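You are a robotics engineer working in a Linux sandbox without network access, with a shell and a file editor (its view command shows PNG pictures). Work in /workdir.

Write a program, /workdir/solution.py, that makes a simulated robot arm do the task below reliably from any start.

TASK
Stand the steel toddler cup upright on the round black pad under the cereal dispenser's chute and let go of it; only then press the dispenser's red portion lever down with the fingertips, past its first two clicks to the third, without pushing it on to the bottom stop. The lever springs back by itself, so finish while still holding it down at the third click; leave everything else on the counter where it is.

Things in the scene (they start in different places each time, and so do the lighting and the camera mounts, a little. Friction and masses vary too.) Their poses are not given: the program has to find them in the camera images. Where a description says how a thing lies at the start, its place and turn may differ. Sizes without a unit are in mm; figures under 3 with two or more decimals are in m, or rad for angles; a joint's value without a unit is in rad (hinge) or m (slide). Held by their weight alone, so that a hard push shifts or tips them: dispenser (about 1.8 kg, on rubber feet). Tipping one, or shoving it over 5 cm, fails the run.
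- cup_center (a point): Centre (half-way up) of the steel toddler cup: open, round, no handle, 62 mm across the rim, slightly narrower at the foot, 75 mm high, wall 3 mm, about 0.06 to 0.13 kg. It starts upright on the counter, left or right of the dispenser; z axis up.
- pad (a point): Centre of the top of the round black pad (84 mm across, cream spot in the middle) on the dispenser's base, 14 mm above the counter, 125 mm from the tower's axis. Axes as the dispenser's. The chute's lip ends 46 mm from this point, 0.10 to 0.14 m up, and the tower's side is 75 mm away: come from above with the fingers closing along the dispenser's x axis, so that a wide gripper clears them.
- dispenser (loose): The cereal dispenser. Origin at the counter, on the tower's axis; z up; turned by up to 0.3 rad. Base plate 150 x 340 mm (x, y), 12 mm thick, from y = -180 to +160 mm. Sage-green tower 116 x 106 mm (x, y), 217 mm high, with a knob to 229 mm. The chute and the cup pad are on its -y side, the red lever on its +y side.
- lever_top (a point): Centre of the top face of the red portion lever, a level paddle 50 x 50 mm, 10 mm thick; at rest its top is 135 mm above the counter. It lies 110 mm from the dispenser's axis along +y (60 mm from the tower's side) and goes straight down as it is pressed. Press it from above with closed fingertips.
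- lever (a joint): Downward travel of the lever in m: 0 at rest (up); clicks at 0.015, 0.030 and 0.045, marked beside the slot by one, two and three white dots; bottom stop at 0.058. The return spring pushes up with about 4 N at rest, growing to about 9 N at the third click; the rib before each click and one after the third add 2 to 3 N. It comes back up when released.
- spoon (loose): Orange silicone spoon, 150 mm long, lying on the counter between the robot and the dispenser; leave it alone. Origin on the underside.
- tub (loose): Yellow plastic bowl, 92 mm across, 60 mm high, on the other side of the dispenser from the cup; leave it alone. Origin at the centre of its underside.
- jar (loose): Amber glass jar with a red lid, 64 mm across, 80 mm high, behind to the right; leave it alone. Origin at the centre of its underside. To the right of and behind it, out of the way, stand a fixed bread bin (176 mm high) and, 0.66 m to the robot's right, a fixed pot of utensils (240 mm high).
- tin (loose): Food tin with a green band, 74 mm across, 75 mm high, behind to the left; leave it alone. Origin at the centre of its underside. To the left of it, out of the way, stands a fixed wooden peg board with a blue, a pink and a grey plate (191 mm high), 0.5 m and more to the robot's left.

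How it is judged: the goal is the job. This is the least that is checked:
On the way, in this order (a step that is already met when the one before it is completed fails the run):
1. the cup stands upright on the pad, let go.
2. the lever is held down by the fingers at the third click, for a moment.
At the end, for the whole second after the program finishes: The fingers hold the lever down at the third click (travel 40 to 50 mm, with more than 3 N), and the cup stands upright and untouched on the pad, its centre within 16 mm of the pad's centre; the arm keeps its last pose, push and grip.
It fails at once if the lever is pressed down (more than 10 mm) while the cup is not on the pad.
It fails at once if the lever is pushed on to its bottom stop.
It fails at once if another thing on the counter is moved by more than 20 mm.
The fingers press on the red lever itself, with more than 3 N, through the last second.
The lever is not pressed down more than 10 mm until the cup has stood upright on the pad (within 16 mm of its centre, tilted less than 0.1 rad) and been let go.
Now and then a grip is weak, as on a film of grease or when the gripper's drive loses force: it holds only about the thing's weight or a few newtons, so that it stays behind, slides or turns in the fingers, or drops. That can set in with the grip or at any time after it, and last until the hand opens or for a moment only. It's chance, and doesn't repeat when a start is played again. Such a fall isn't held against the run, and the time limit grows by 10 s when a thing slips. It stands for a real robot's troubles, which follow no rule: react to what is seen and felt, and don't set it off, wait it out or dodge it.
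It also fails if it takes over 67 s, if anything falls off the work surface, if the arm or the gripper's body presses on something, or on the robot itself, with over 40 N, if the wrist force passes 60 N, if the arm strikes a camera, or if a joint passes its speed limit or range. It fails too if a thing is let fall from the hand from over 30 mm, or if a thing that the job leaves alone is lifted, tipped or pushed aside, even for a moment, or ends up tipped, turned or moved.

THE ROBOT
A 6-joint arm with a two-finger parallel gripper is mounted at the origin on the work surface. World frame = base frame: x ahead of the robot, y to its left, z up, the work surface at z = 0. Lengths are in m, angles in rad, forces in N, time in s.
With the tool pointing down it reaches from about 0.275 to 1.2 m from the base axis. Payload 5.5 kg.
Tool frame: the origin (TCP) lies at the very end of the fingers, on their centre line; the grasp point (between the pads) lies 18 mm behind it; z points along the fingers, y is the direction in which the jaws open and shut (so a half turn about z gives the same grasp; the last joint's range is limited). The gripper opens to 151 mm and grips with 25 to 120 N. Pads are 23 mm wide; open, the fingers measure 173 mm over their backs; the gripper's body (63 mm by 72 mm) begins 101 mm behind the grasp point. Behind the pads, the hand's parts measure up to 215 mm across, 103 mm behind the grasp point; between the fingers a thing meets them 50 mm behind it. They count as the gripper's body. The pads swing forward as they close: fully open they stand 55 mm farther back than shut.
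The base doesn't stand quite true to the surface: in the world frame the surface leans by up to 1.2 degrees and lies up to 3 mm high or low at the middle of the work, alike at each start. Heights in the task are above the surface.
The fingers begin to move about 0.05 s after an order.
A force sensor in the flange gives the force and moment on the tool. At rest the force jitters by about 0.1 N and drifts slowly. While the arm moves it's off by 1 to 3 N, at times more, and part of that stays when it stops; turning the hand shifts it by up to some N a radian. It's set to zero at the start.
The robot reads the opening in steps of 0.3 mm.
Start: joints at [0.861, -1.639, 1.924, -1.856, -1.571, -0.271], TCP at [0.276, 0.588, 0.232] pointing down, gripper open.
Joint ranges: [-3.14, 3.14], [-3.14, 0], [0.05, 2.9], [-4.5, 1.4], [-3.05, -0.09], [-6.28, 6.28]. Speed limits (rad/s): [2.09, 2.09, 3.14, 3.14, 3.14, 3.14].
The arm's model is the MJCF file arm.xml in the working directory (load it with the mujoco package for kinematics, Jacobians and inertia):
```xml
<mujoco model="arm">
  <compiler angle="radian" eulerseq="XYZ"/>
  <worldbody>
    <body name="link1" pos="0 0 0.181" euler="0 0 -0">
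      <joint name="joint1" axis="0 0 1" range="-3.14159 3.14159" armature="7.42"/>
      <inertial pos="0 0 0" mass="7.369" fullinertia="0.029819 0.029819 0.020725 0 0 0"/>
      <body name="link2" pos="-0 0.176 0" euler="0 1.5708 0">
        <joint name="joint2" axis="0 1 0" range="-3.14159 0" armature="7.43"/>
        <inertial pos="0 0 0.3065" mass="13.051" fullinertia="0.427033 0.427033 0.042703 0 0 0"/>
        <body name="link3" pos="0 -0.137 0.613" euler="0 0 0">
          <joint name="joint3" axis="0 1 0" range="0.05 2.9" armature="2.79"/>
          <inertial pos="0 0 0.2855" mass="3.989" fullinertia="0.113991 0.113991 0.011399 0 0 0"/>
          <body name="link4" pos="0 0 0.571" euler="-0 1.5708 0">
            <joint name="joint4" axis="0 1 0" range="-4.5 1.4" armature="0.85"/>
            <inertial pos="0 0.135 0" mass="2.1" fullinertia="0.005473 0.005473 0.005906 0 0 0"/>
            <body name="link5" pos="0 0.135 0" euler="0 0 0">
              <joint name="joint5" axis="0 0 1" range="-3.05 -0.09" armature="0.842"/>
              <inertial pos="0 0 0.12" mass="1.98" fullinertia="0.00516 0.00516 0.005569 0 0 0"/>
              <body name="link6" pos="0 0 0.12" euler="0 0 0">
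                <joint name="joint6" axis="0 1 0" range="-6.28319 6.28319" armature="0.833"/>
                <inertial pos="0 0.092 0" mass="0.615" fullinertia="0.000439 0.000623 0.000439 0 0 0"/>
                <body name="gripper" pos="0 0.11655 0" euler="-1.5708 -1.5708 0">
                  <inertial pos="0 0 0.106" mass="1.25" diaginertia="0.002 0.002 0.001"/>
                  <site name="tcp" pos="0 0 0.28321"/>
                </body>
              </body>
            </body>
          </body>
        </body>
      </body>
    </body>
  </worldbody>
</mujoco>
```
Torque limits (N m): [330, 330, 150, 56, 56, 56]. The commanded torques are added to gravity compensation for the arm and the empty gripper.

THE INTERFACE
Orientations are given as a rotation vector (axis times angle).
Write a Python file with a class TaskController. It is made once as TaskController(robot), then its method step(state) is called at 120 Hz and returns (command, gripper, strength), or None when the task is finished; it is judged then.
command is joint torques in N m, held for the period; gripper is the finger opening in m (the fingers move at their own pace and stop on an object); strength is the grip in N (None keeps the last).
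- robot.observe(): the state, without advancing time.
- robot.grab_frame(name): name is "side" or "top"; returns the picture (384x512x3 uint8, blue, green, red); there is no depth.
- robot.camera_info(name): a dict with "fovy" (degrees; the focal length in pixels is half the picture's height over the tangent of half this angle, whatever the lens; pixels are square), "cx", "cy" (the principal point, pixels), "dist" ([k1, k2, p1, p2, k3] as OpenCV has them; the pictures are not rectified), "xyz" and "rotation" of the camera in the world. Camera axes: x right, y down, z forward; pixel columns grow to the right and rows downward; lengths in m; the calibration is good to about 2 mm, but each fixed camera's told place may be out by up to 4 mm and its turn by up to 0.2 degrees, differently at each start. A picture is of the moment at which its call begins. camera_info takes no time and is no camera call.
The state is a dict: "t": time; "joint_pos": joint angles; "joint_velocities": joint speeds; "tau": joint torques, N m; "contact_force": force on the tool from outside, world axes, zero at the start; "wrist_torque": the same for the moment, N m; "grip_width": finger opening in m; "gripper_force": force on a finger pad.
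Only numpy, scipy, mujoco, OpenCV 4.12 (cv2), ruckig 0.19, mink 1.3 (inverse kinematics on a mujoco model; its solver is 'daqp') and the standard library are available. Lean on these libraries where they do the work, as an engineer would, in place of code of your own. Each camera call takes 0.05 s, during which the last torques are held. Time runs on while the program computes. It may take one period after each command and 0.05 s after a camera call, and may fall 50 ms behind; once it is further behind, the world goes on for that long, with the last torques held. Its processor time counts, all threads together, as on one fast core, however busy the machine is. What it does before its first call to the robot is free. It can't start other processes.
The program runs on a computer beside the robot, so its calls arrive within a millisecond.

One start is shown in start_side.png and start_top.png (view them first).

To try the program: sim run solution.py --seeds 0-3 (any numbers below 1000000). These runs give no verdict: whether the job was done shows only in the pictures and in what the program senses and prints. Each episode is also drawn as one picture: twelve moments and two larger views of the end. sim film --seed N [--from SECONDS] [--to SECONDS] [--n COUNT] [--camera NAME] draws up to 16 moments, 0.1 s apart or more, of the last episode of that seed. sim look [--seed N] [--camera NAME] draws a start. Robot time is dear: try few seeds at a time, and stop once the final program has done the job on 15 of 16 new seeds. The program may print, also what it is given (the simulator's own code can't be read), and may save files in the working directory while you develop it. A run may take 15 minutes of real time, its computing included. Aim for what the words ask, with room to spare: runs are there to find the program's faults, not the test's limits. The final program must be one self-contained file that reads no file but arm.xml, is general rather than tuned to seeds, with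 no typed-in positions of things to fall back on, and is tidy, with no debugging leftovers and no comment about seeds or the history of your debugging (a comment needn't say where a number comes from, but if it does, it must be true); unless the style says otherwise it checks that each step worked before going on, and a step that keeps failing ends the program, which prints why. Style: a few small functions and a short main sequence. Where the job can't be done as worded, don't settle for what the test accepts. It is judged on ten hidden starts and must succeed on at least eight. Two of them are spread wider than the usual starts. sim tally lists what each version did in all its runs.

View /workdir/start_side.png

View /workdir/start_top.png

```bash
cd /workdir; ls -la; cat arm.xml; sim --help; sim run --help; sim look --help; sim film --help; nproc; python -V
```

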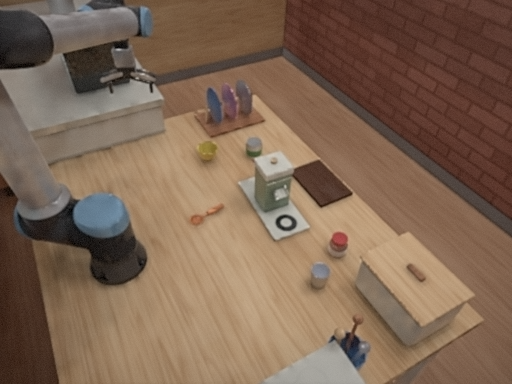

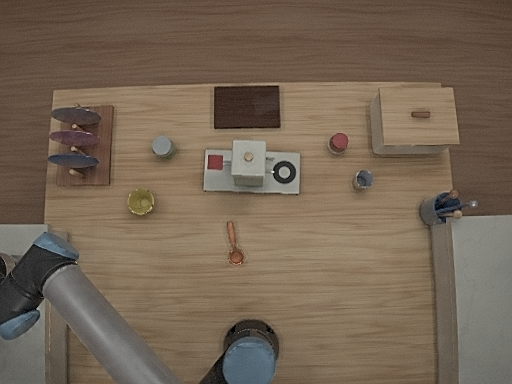

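```text
total 544
drwxr-xr-x  3 agent agent   4096 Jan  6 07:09 .
drwxr-xr-x 23 root  root    4096 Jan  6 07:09 ..
-rw-r--r--  1 agent agent   1917 Jan  1  1970 arm.xml
drwxr-xr-x  2 agent agent   4096 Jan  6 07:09 pics
-rw-r--r--  1 agent agent 271070 Jan  1  1970 start_side.png
-rw-r--r--  1 agent agent 265498 Jan  1  1970 start_top.png
<mujoco model="arm">
  <compiler angle="radian" eulerseq="XYZ"/>
  <worldbody>
    <body name="link1" pos="0 0 0.181" euler="0 0 -0">
      <joint name="joint1" axis="0 0 1" range="-3.14159 3.14159" armature="7.42"/>
      <inertial pos="0 0 0" mass="7.369" fullinertia="0.029819 0.029819 0.020725 0 0 0"/>
      <body name="link2" pos="-0 0.176 0" euler="0 1.5708 0">
        <joint name="joint2" axis="0 1 0" range="-3.14159 0" armature="7.43"/>
        <inertial pos="0 0 0.3065" mass="13.051" fullinertia="0.427033 0.427033 0.042703 0 0 0"/>
        <body name="link3" pos="0 -0.137 0.613" euler="0 0 0">
          <joint name="joint3" axis="0 1 0" range="0.05 2.9" armature="2.79"/>
          <inertial pos="0 0 0.2855" mass="3.989" fullinertia="0.113991 0.113991 0.011399 0 0 0"/>
          <body name="link4" pos="0 0 0.571" euler="-0 1.5708 0">
            <joint name="joint4" axis="0 1 0" range="-4.5 1.4" armature="0.85"/>
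            <inertial pos="0 0.135 0" mass="2.1" fullinertia="0.005473 0.005473 0.005906 0 0 0"/>
            <body name="link5" pos="0 0.135 0" euler="0 0 0">
              <joint name="joint5" axis="0 0 1" range="-3.05 -0.09" armature="0.842"/>
              <inertial pos="0 0 0.12" mass="1.98" fullinertia="0.00516 0.00516 0.005569 0 0 0"/>
              <body name="link6" pos="0 0 0.12" euler="0 0 0">
                <joint name="joint6" axis="0 1 0" range="-6.28319 6.28319" armature="0.833"/>
                <inertial pos="0 0.092 0" mass="0.615" fullinertia="0.000439 0.000623 0.000439 0 0 0"/>
                <body name="gripper" pos="0 0.11655 0" euler="-1.5708 -1.5708 0">
                  <inertial pos="0 0 0.106" mass="1.25" diaginertia="0.002 0.002 0.001"/>
                  <site name="tcp" pos="0 0 0.28321"/>
                </body>
              </body>
            </body>
          </body>
        </body>
      </body>
    </body>
  </worldbody>
</mujoco>usage: sim [-h] {run,look,film,tally} ...

positional arguments:
  {run,look,film,tally}

options:
  -h, --help            show this help message and exit
usage: sim run [-h] [--seeds SEEDS] [--film] program

positional arguments:
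  program

options:
  -h, --help     show this help message and exit
  --seeds SEEDS
  --film
usage: sim look [-h] [--seed SEED] [--camera CAMERA]

options:
  -h, --help       show this help message and exit
  --seed SEED
  --camera CAMERA
usage: sim film [-h] [--seed SEED] [--from START] [--to STOP] [--n N]
                [--camera CAMERA]

options:
  -h, --help       show this help message and exit
  --seed SEED
  --from START
  --to STOP
  --n N
  --camera CAMERA
4
Python 3.13.15
```

```bash
cd /workdir; sim look --seed 1; sim look --seed 2 --camera top; ls -la pics; mkdir -p dev data; cat > dev/grab.py <<'E'
import numpy as np, cv2, pickle, os, time
class TaskController:
    def __init__(s, robot):
        s.r=robot
    def step(s, st):
        d={n:(s.r.camera_info(n),[s.r.grab_frame(n) for _ in range(3)]) for n in('top','side')}
        k=len(os.listdir('/workdir/data'))
        pickle.dump(d,open(f'/workdir/data/{time.time_ns()}.pkl','wb'))
        print({n:d[n][0] for n in d}); print(st)
        return None
E
sim run dev/grab.py --seeds 0-1; ls data pics; sim tally
```

```text
picture: /workdir/pics/look_1.png
picture: /workdir/pics/look_2.png
total 544
drwxr-xr-x 2 agent agent   4096 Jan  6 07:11 .
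drwxr-xr-x 3 agent agent   4096 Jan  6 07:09 ..
-rw-r--r-- 1 agent agent 270713 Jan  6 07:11 look_1.png
-rw-r--r-- 1 agent agent 271418 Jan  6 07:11 look_2.png
seed 0: ran (1.6 s)
  peaks (forces smoothed over 0.04 s; joint_speed as a share of its limit): {'wrist_N': 0.49, 'joint_speed': 0.0}
  printed:
    {'top': {'fovy': 49.266781055004884, 'cx': 248.41204685237392, 'cy': 187.9542589396078, 'dist': array([-0.13818718,  0.        ,  0.        ,  0.        ,  0.        ]), 'xyz': array([ 0.3088734 , -0.03089639,  1.45611669]), 'rotation': array([-2.14149854,  2.1179851 , -0.1509575 ])}, 'side': {'fovy': 51.31355932196097, 'cx': 255.16126041444258, 'cy': 191.79157275638306, 'dist': array([0.0300202, 0.       , 0.       , 0.       , 0.       ]), 'xyz': array([-0.02160951, -0.96649739,  1.14837087]), 'rotation': array([-2.2555776 ,  0.62670927, -0.24979814])}}
    {'t': 0.0, 'joint_pos': array([ 0.86099031, -1.63832324,  1.92516417, -1.85599221, -1.57079807,
           -0.27101956]), 'joint_velocities': array([ 1.42249796e-03, -8.24647161e-04, -2.87403730e-03, -1.19299499e-03,
           -2.37390317e-03, -9.40368661e-05]), 'tau': array([ 2.45656012e-01, -4.18252537e+01, -4.68994707e+01, -4.49143996e+00,
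           -3.14047576e-02,  8.89250725e-03]), 'contact_force': array([0., 0., 0.]), 'wrist_torque': array([-5.78733315e-05, -8.14296264e-04,  4.92576279e-04]), 'gripper_force': 0.0, 'grip_width': 0.150876}
seed 1: ran (1.6 s)
  peaks (forces smoothed over 0.04 s; joint_speed as a share of its limit): {'wrist_N': 0.49, 'joint_speed': 0.0}
  printed:
    {'top': {'fovy': 49.266781055004884, 'cx': 248.41204685237392, 'cy': 187.9542589396078, 'dist': array([-0.13818718,  0.        ,  0.        ,  0.        ,  0.        ]), 'xyz': array([ 0.31077874, -0.01067702,  1.43996721]), 'rotation': array([-2.1530672 ,  2.12218318, -0.17974052])}, 'side': {'fovy': 51.31355932196097, 'cx': 255.16126041444258, 'cy': 191.79157275638306, 'dist': array([0.0300202, 0.       , 0.       , 0.       , 0.       ]), 'xyz': array([-0.00516765, -0.96877425,  1.14398336]), 'rotation': array([-2.26147224,  0.58469098, -0.24012116])}}
    {'t': 0.0, 'joint_pos': array([ 0.86099949, -1.63831483,  1.92515138, -1.85600134, -1.57079548,
           -0.27099529]), 'joint_velocities': array([-0.00053616,  0.00055607, -0.00245629, -0.00013207,  0.00307643,
            0.00237734]), 'tau': array([ 2.50503261e-01, -4.18545650e+01, -4.68884076e+01, -4.48812042e+00,
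           -6.70425629e-03,  2.07669412e-02]), 'contact_force': array([0., 0., 0.]), 'wrist_torque': array([0.00943816, 0.00629174, 0.0035564 ]), 'gripper_force': 0.0, 'grip_width': 0.150876}
2 run
data:
1799219488417690810.pkl
1799219488720629497.pkl

pics:
look_1.png
look_2.png
version 1, dev/grab.py: 2 runs, on seeds 0-1; peak wrist force 0 N, highest fall 0 mm, largest shift of a thing to be left alone 0 mm
The program as it stands hasn't run.
```

```bash
cd /workdir; cat > dev/up.py <<'E'
import cv2,pickle,glob,numpy as np
fs=sorted(glob.glob('data/*.pkl'))
d=pickle.load(open(fs[0],'rb'))
a=d['top'][1][0]; b=d['side'][1][0]
print(np.std(a.astype(float)-d['top'][1][1])/1.414,np.std(b.astype(float)-d['side'][1][1])/1.414)
cv2.imwrite('pics/t.png',cv2.resize(a[110:280,120:400],None,fx=5,fy=5,interpolation=cv2.INTER_CUBIC))
cv2.imwrite('pics/s.png',cv2.resize(b[120:310,170:390],None,fx=6,fy=6,interpolation=cv2.INTER_CUBIC))
E
python dev/up.py
for s in 2 3 4 5 6 7 8 9 10 11 12 13; do f=$(sim look --seed $s --camera top | cut -d' ' -f2); cp $f pics/lt$s.png; done
python -c "
import cv2,numpy as np
im=[cv2.imread(f'pics/lt{s}.png') for s in range(2,14)]
print(im[0].shape)
cv2.imwrite('pics/m.png',np.vstack([np.hstack([i[40:320] for i in im[k:k+3]]) for k in range(0,12,3)]))"
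```

View /workdir/pics/t.png

View /workdir/pics/s.png

View /workdir/pics/m.png

```text
2.545700881775438 2.138406952803291
(384, 512, 3)
```

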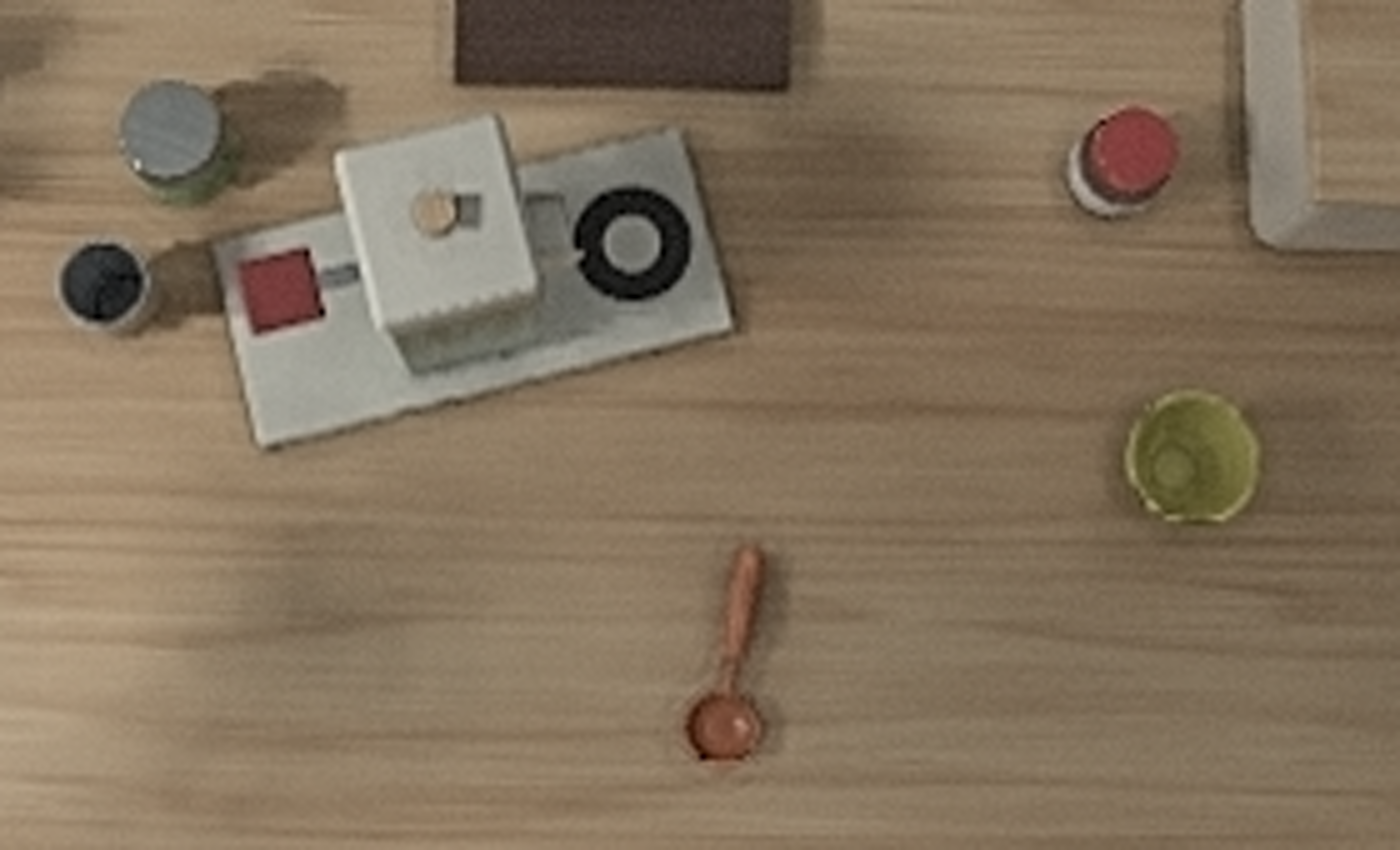

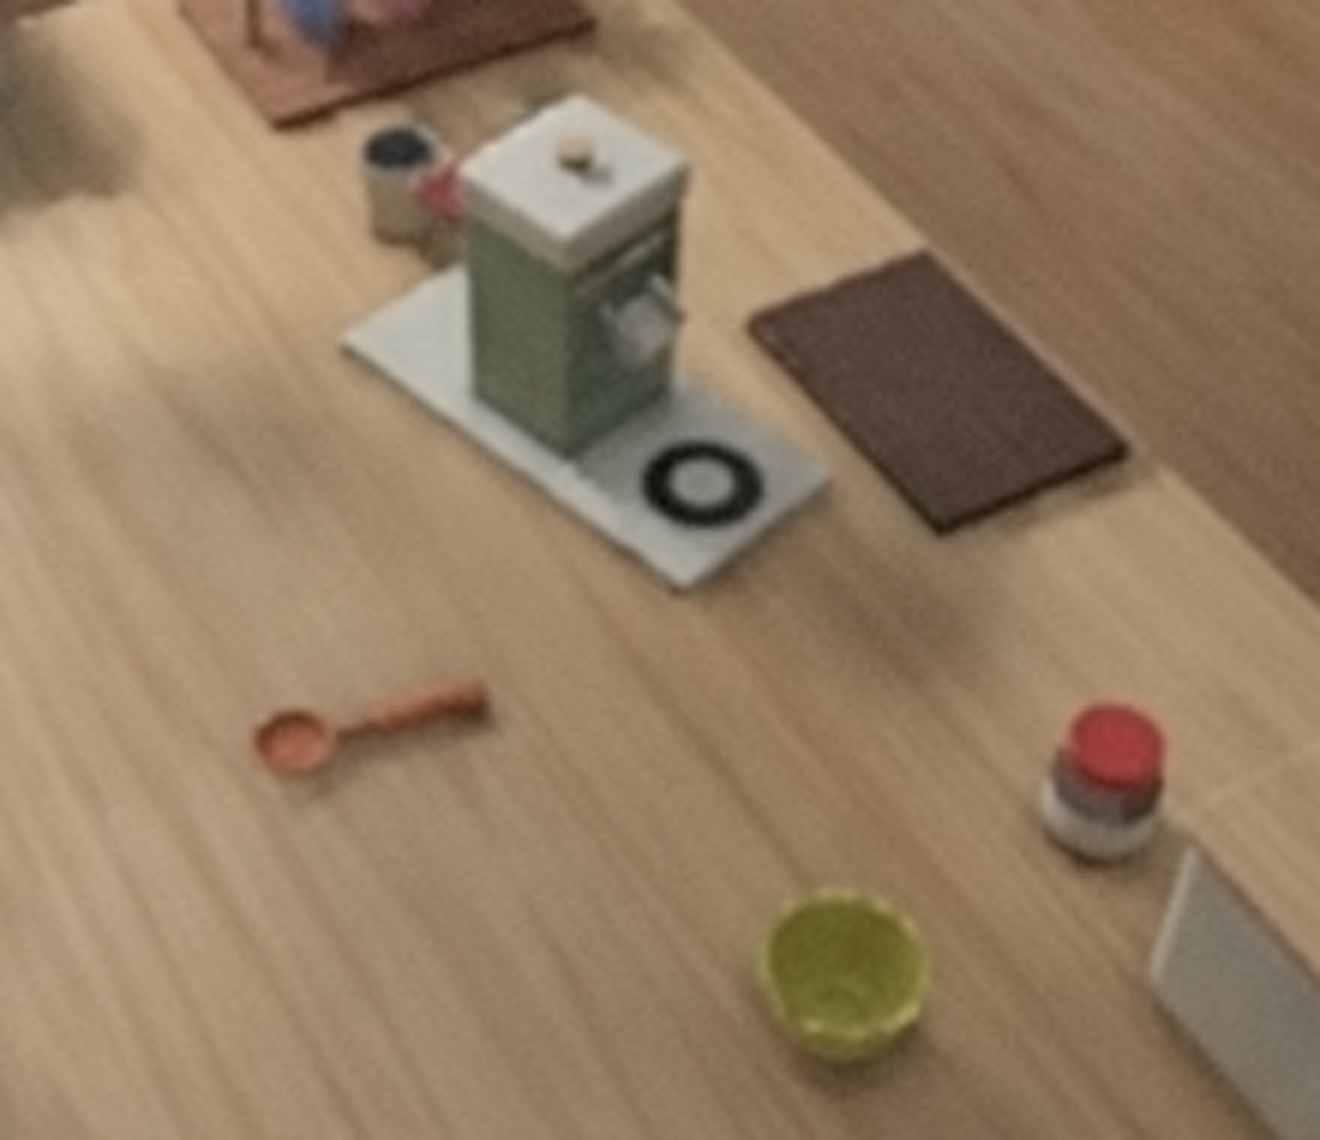

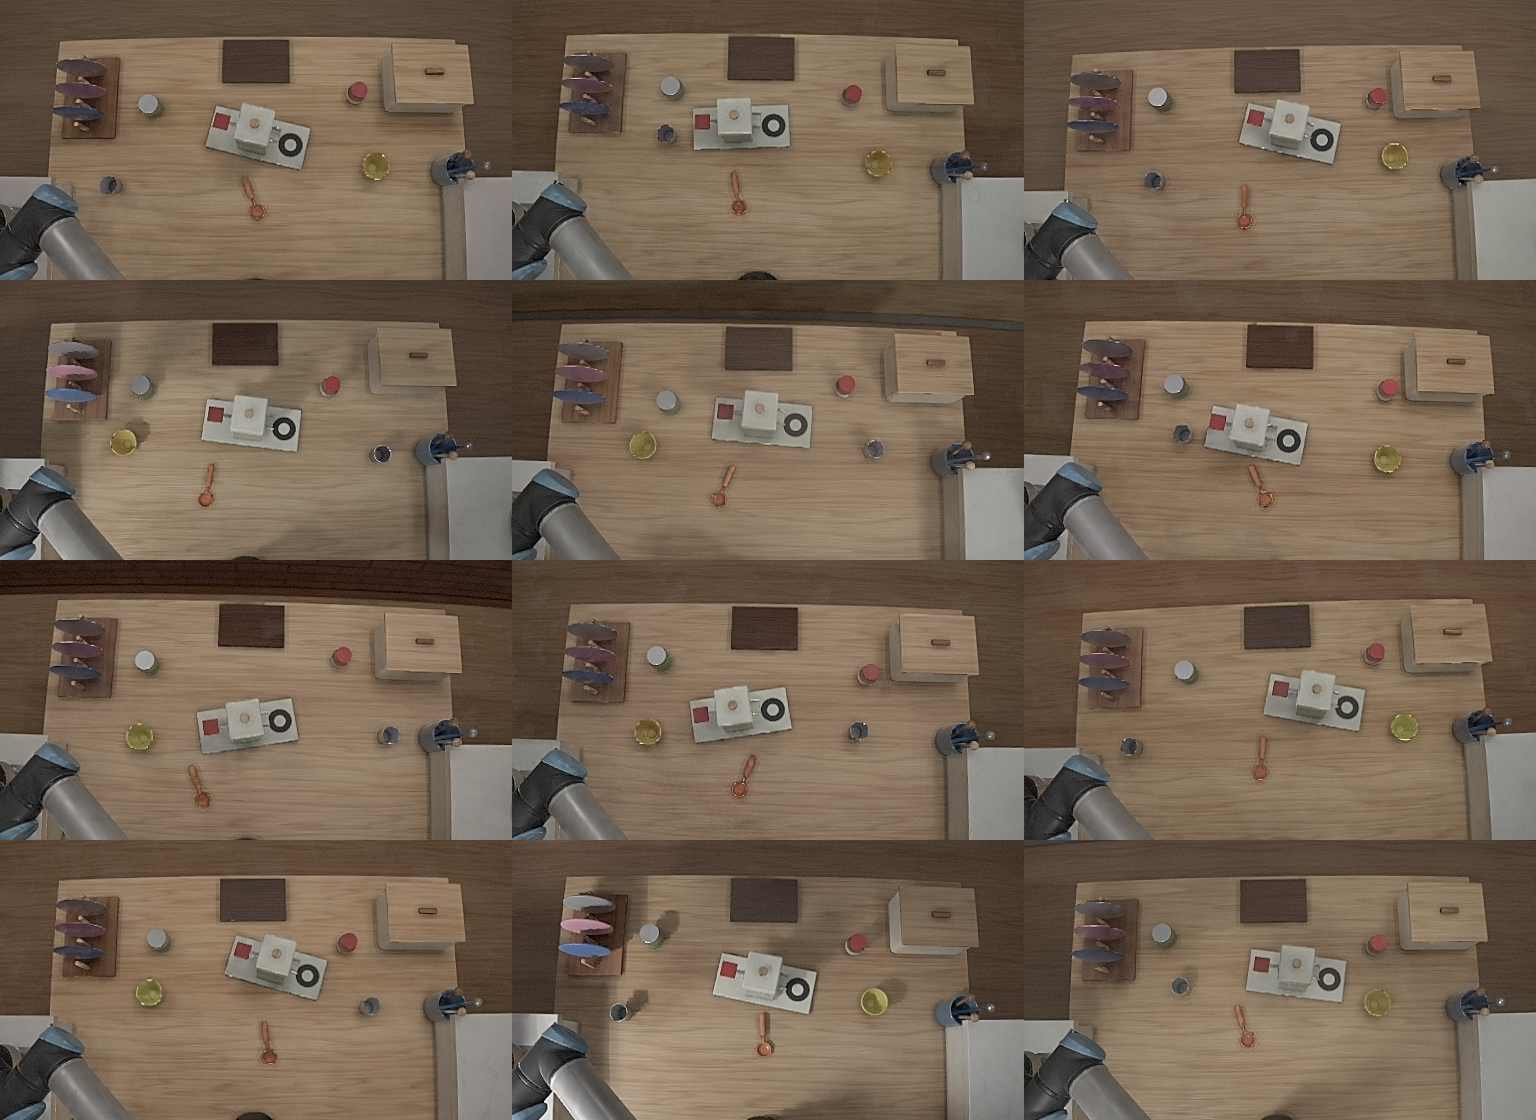

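```bash
cd /workdir; sed -i '/print/d' dev/grab.py; sim run dev/grab.py --seeds 2-9 | grep -c ran;  sim run dev/grab.py --seeds 10-17 | grep -c ran; cat > dev/common.py <<'E'
import cv2,pickle,glob,numpy as np
from scipy.spatial.transform import Rotation as Rot
def load():
    return [pickle.load(open(f,'rb')) for f in sorted(glob.glob('/workdir/data/*.pkl'))]
def proj(c,P):
    f=192/np.tan(np.radians(c['fovy'])/2); R=Rot.from_rotvec(c['rotation']).as_matrix()
    q=(P-c['xyz'])@R; xy=q[...,:2]/q[...,2:]
    return xy*(1+c['dist'][0]*(xy**2).sum(-1,keepdims=True))*f+[c['cx'],c['cy']]
def bird(d,n,z,res=.002,x=(1.0,.15),y=(.75,-.75)):
    X,Y=np.meshgrid(np.arange(x[0],x[1],-res),np.arange(y[0],y[1],-res),indexing='ij')
    uv=proj(d[n][0],np.stack([X,Y,X*0+z],-1)).astype(np.float32)
    return cv2.remap(np.mean(d[n][1],0).astype(np.float32),uv,None,cv2.INTER_CUBIC)
E
cat > dev/a.py <<'E'
from common import *
D=load()
o=[]
for d in D[:3]:
    o.append(np.hstack([bird(d,n,.075) for n in('top','side')]))
o=np.vstack(o)
cv2.imwrite('pics/a.png',o*1.3)
E
python dev/a.py
```

View /workdir/pics/a.png

```text
8
8
[ WARN:0@0.327] global loadsave.cpp:1063 imwrite_ Unsupported depth image for selected encoder is fallbacked to CV_8U.
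```

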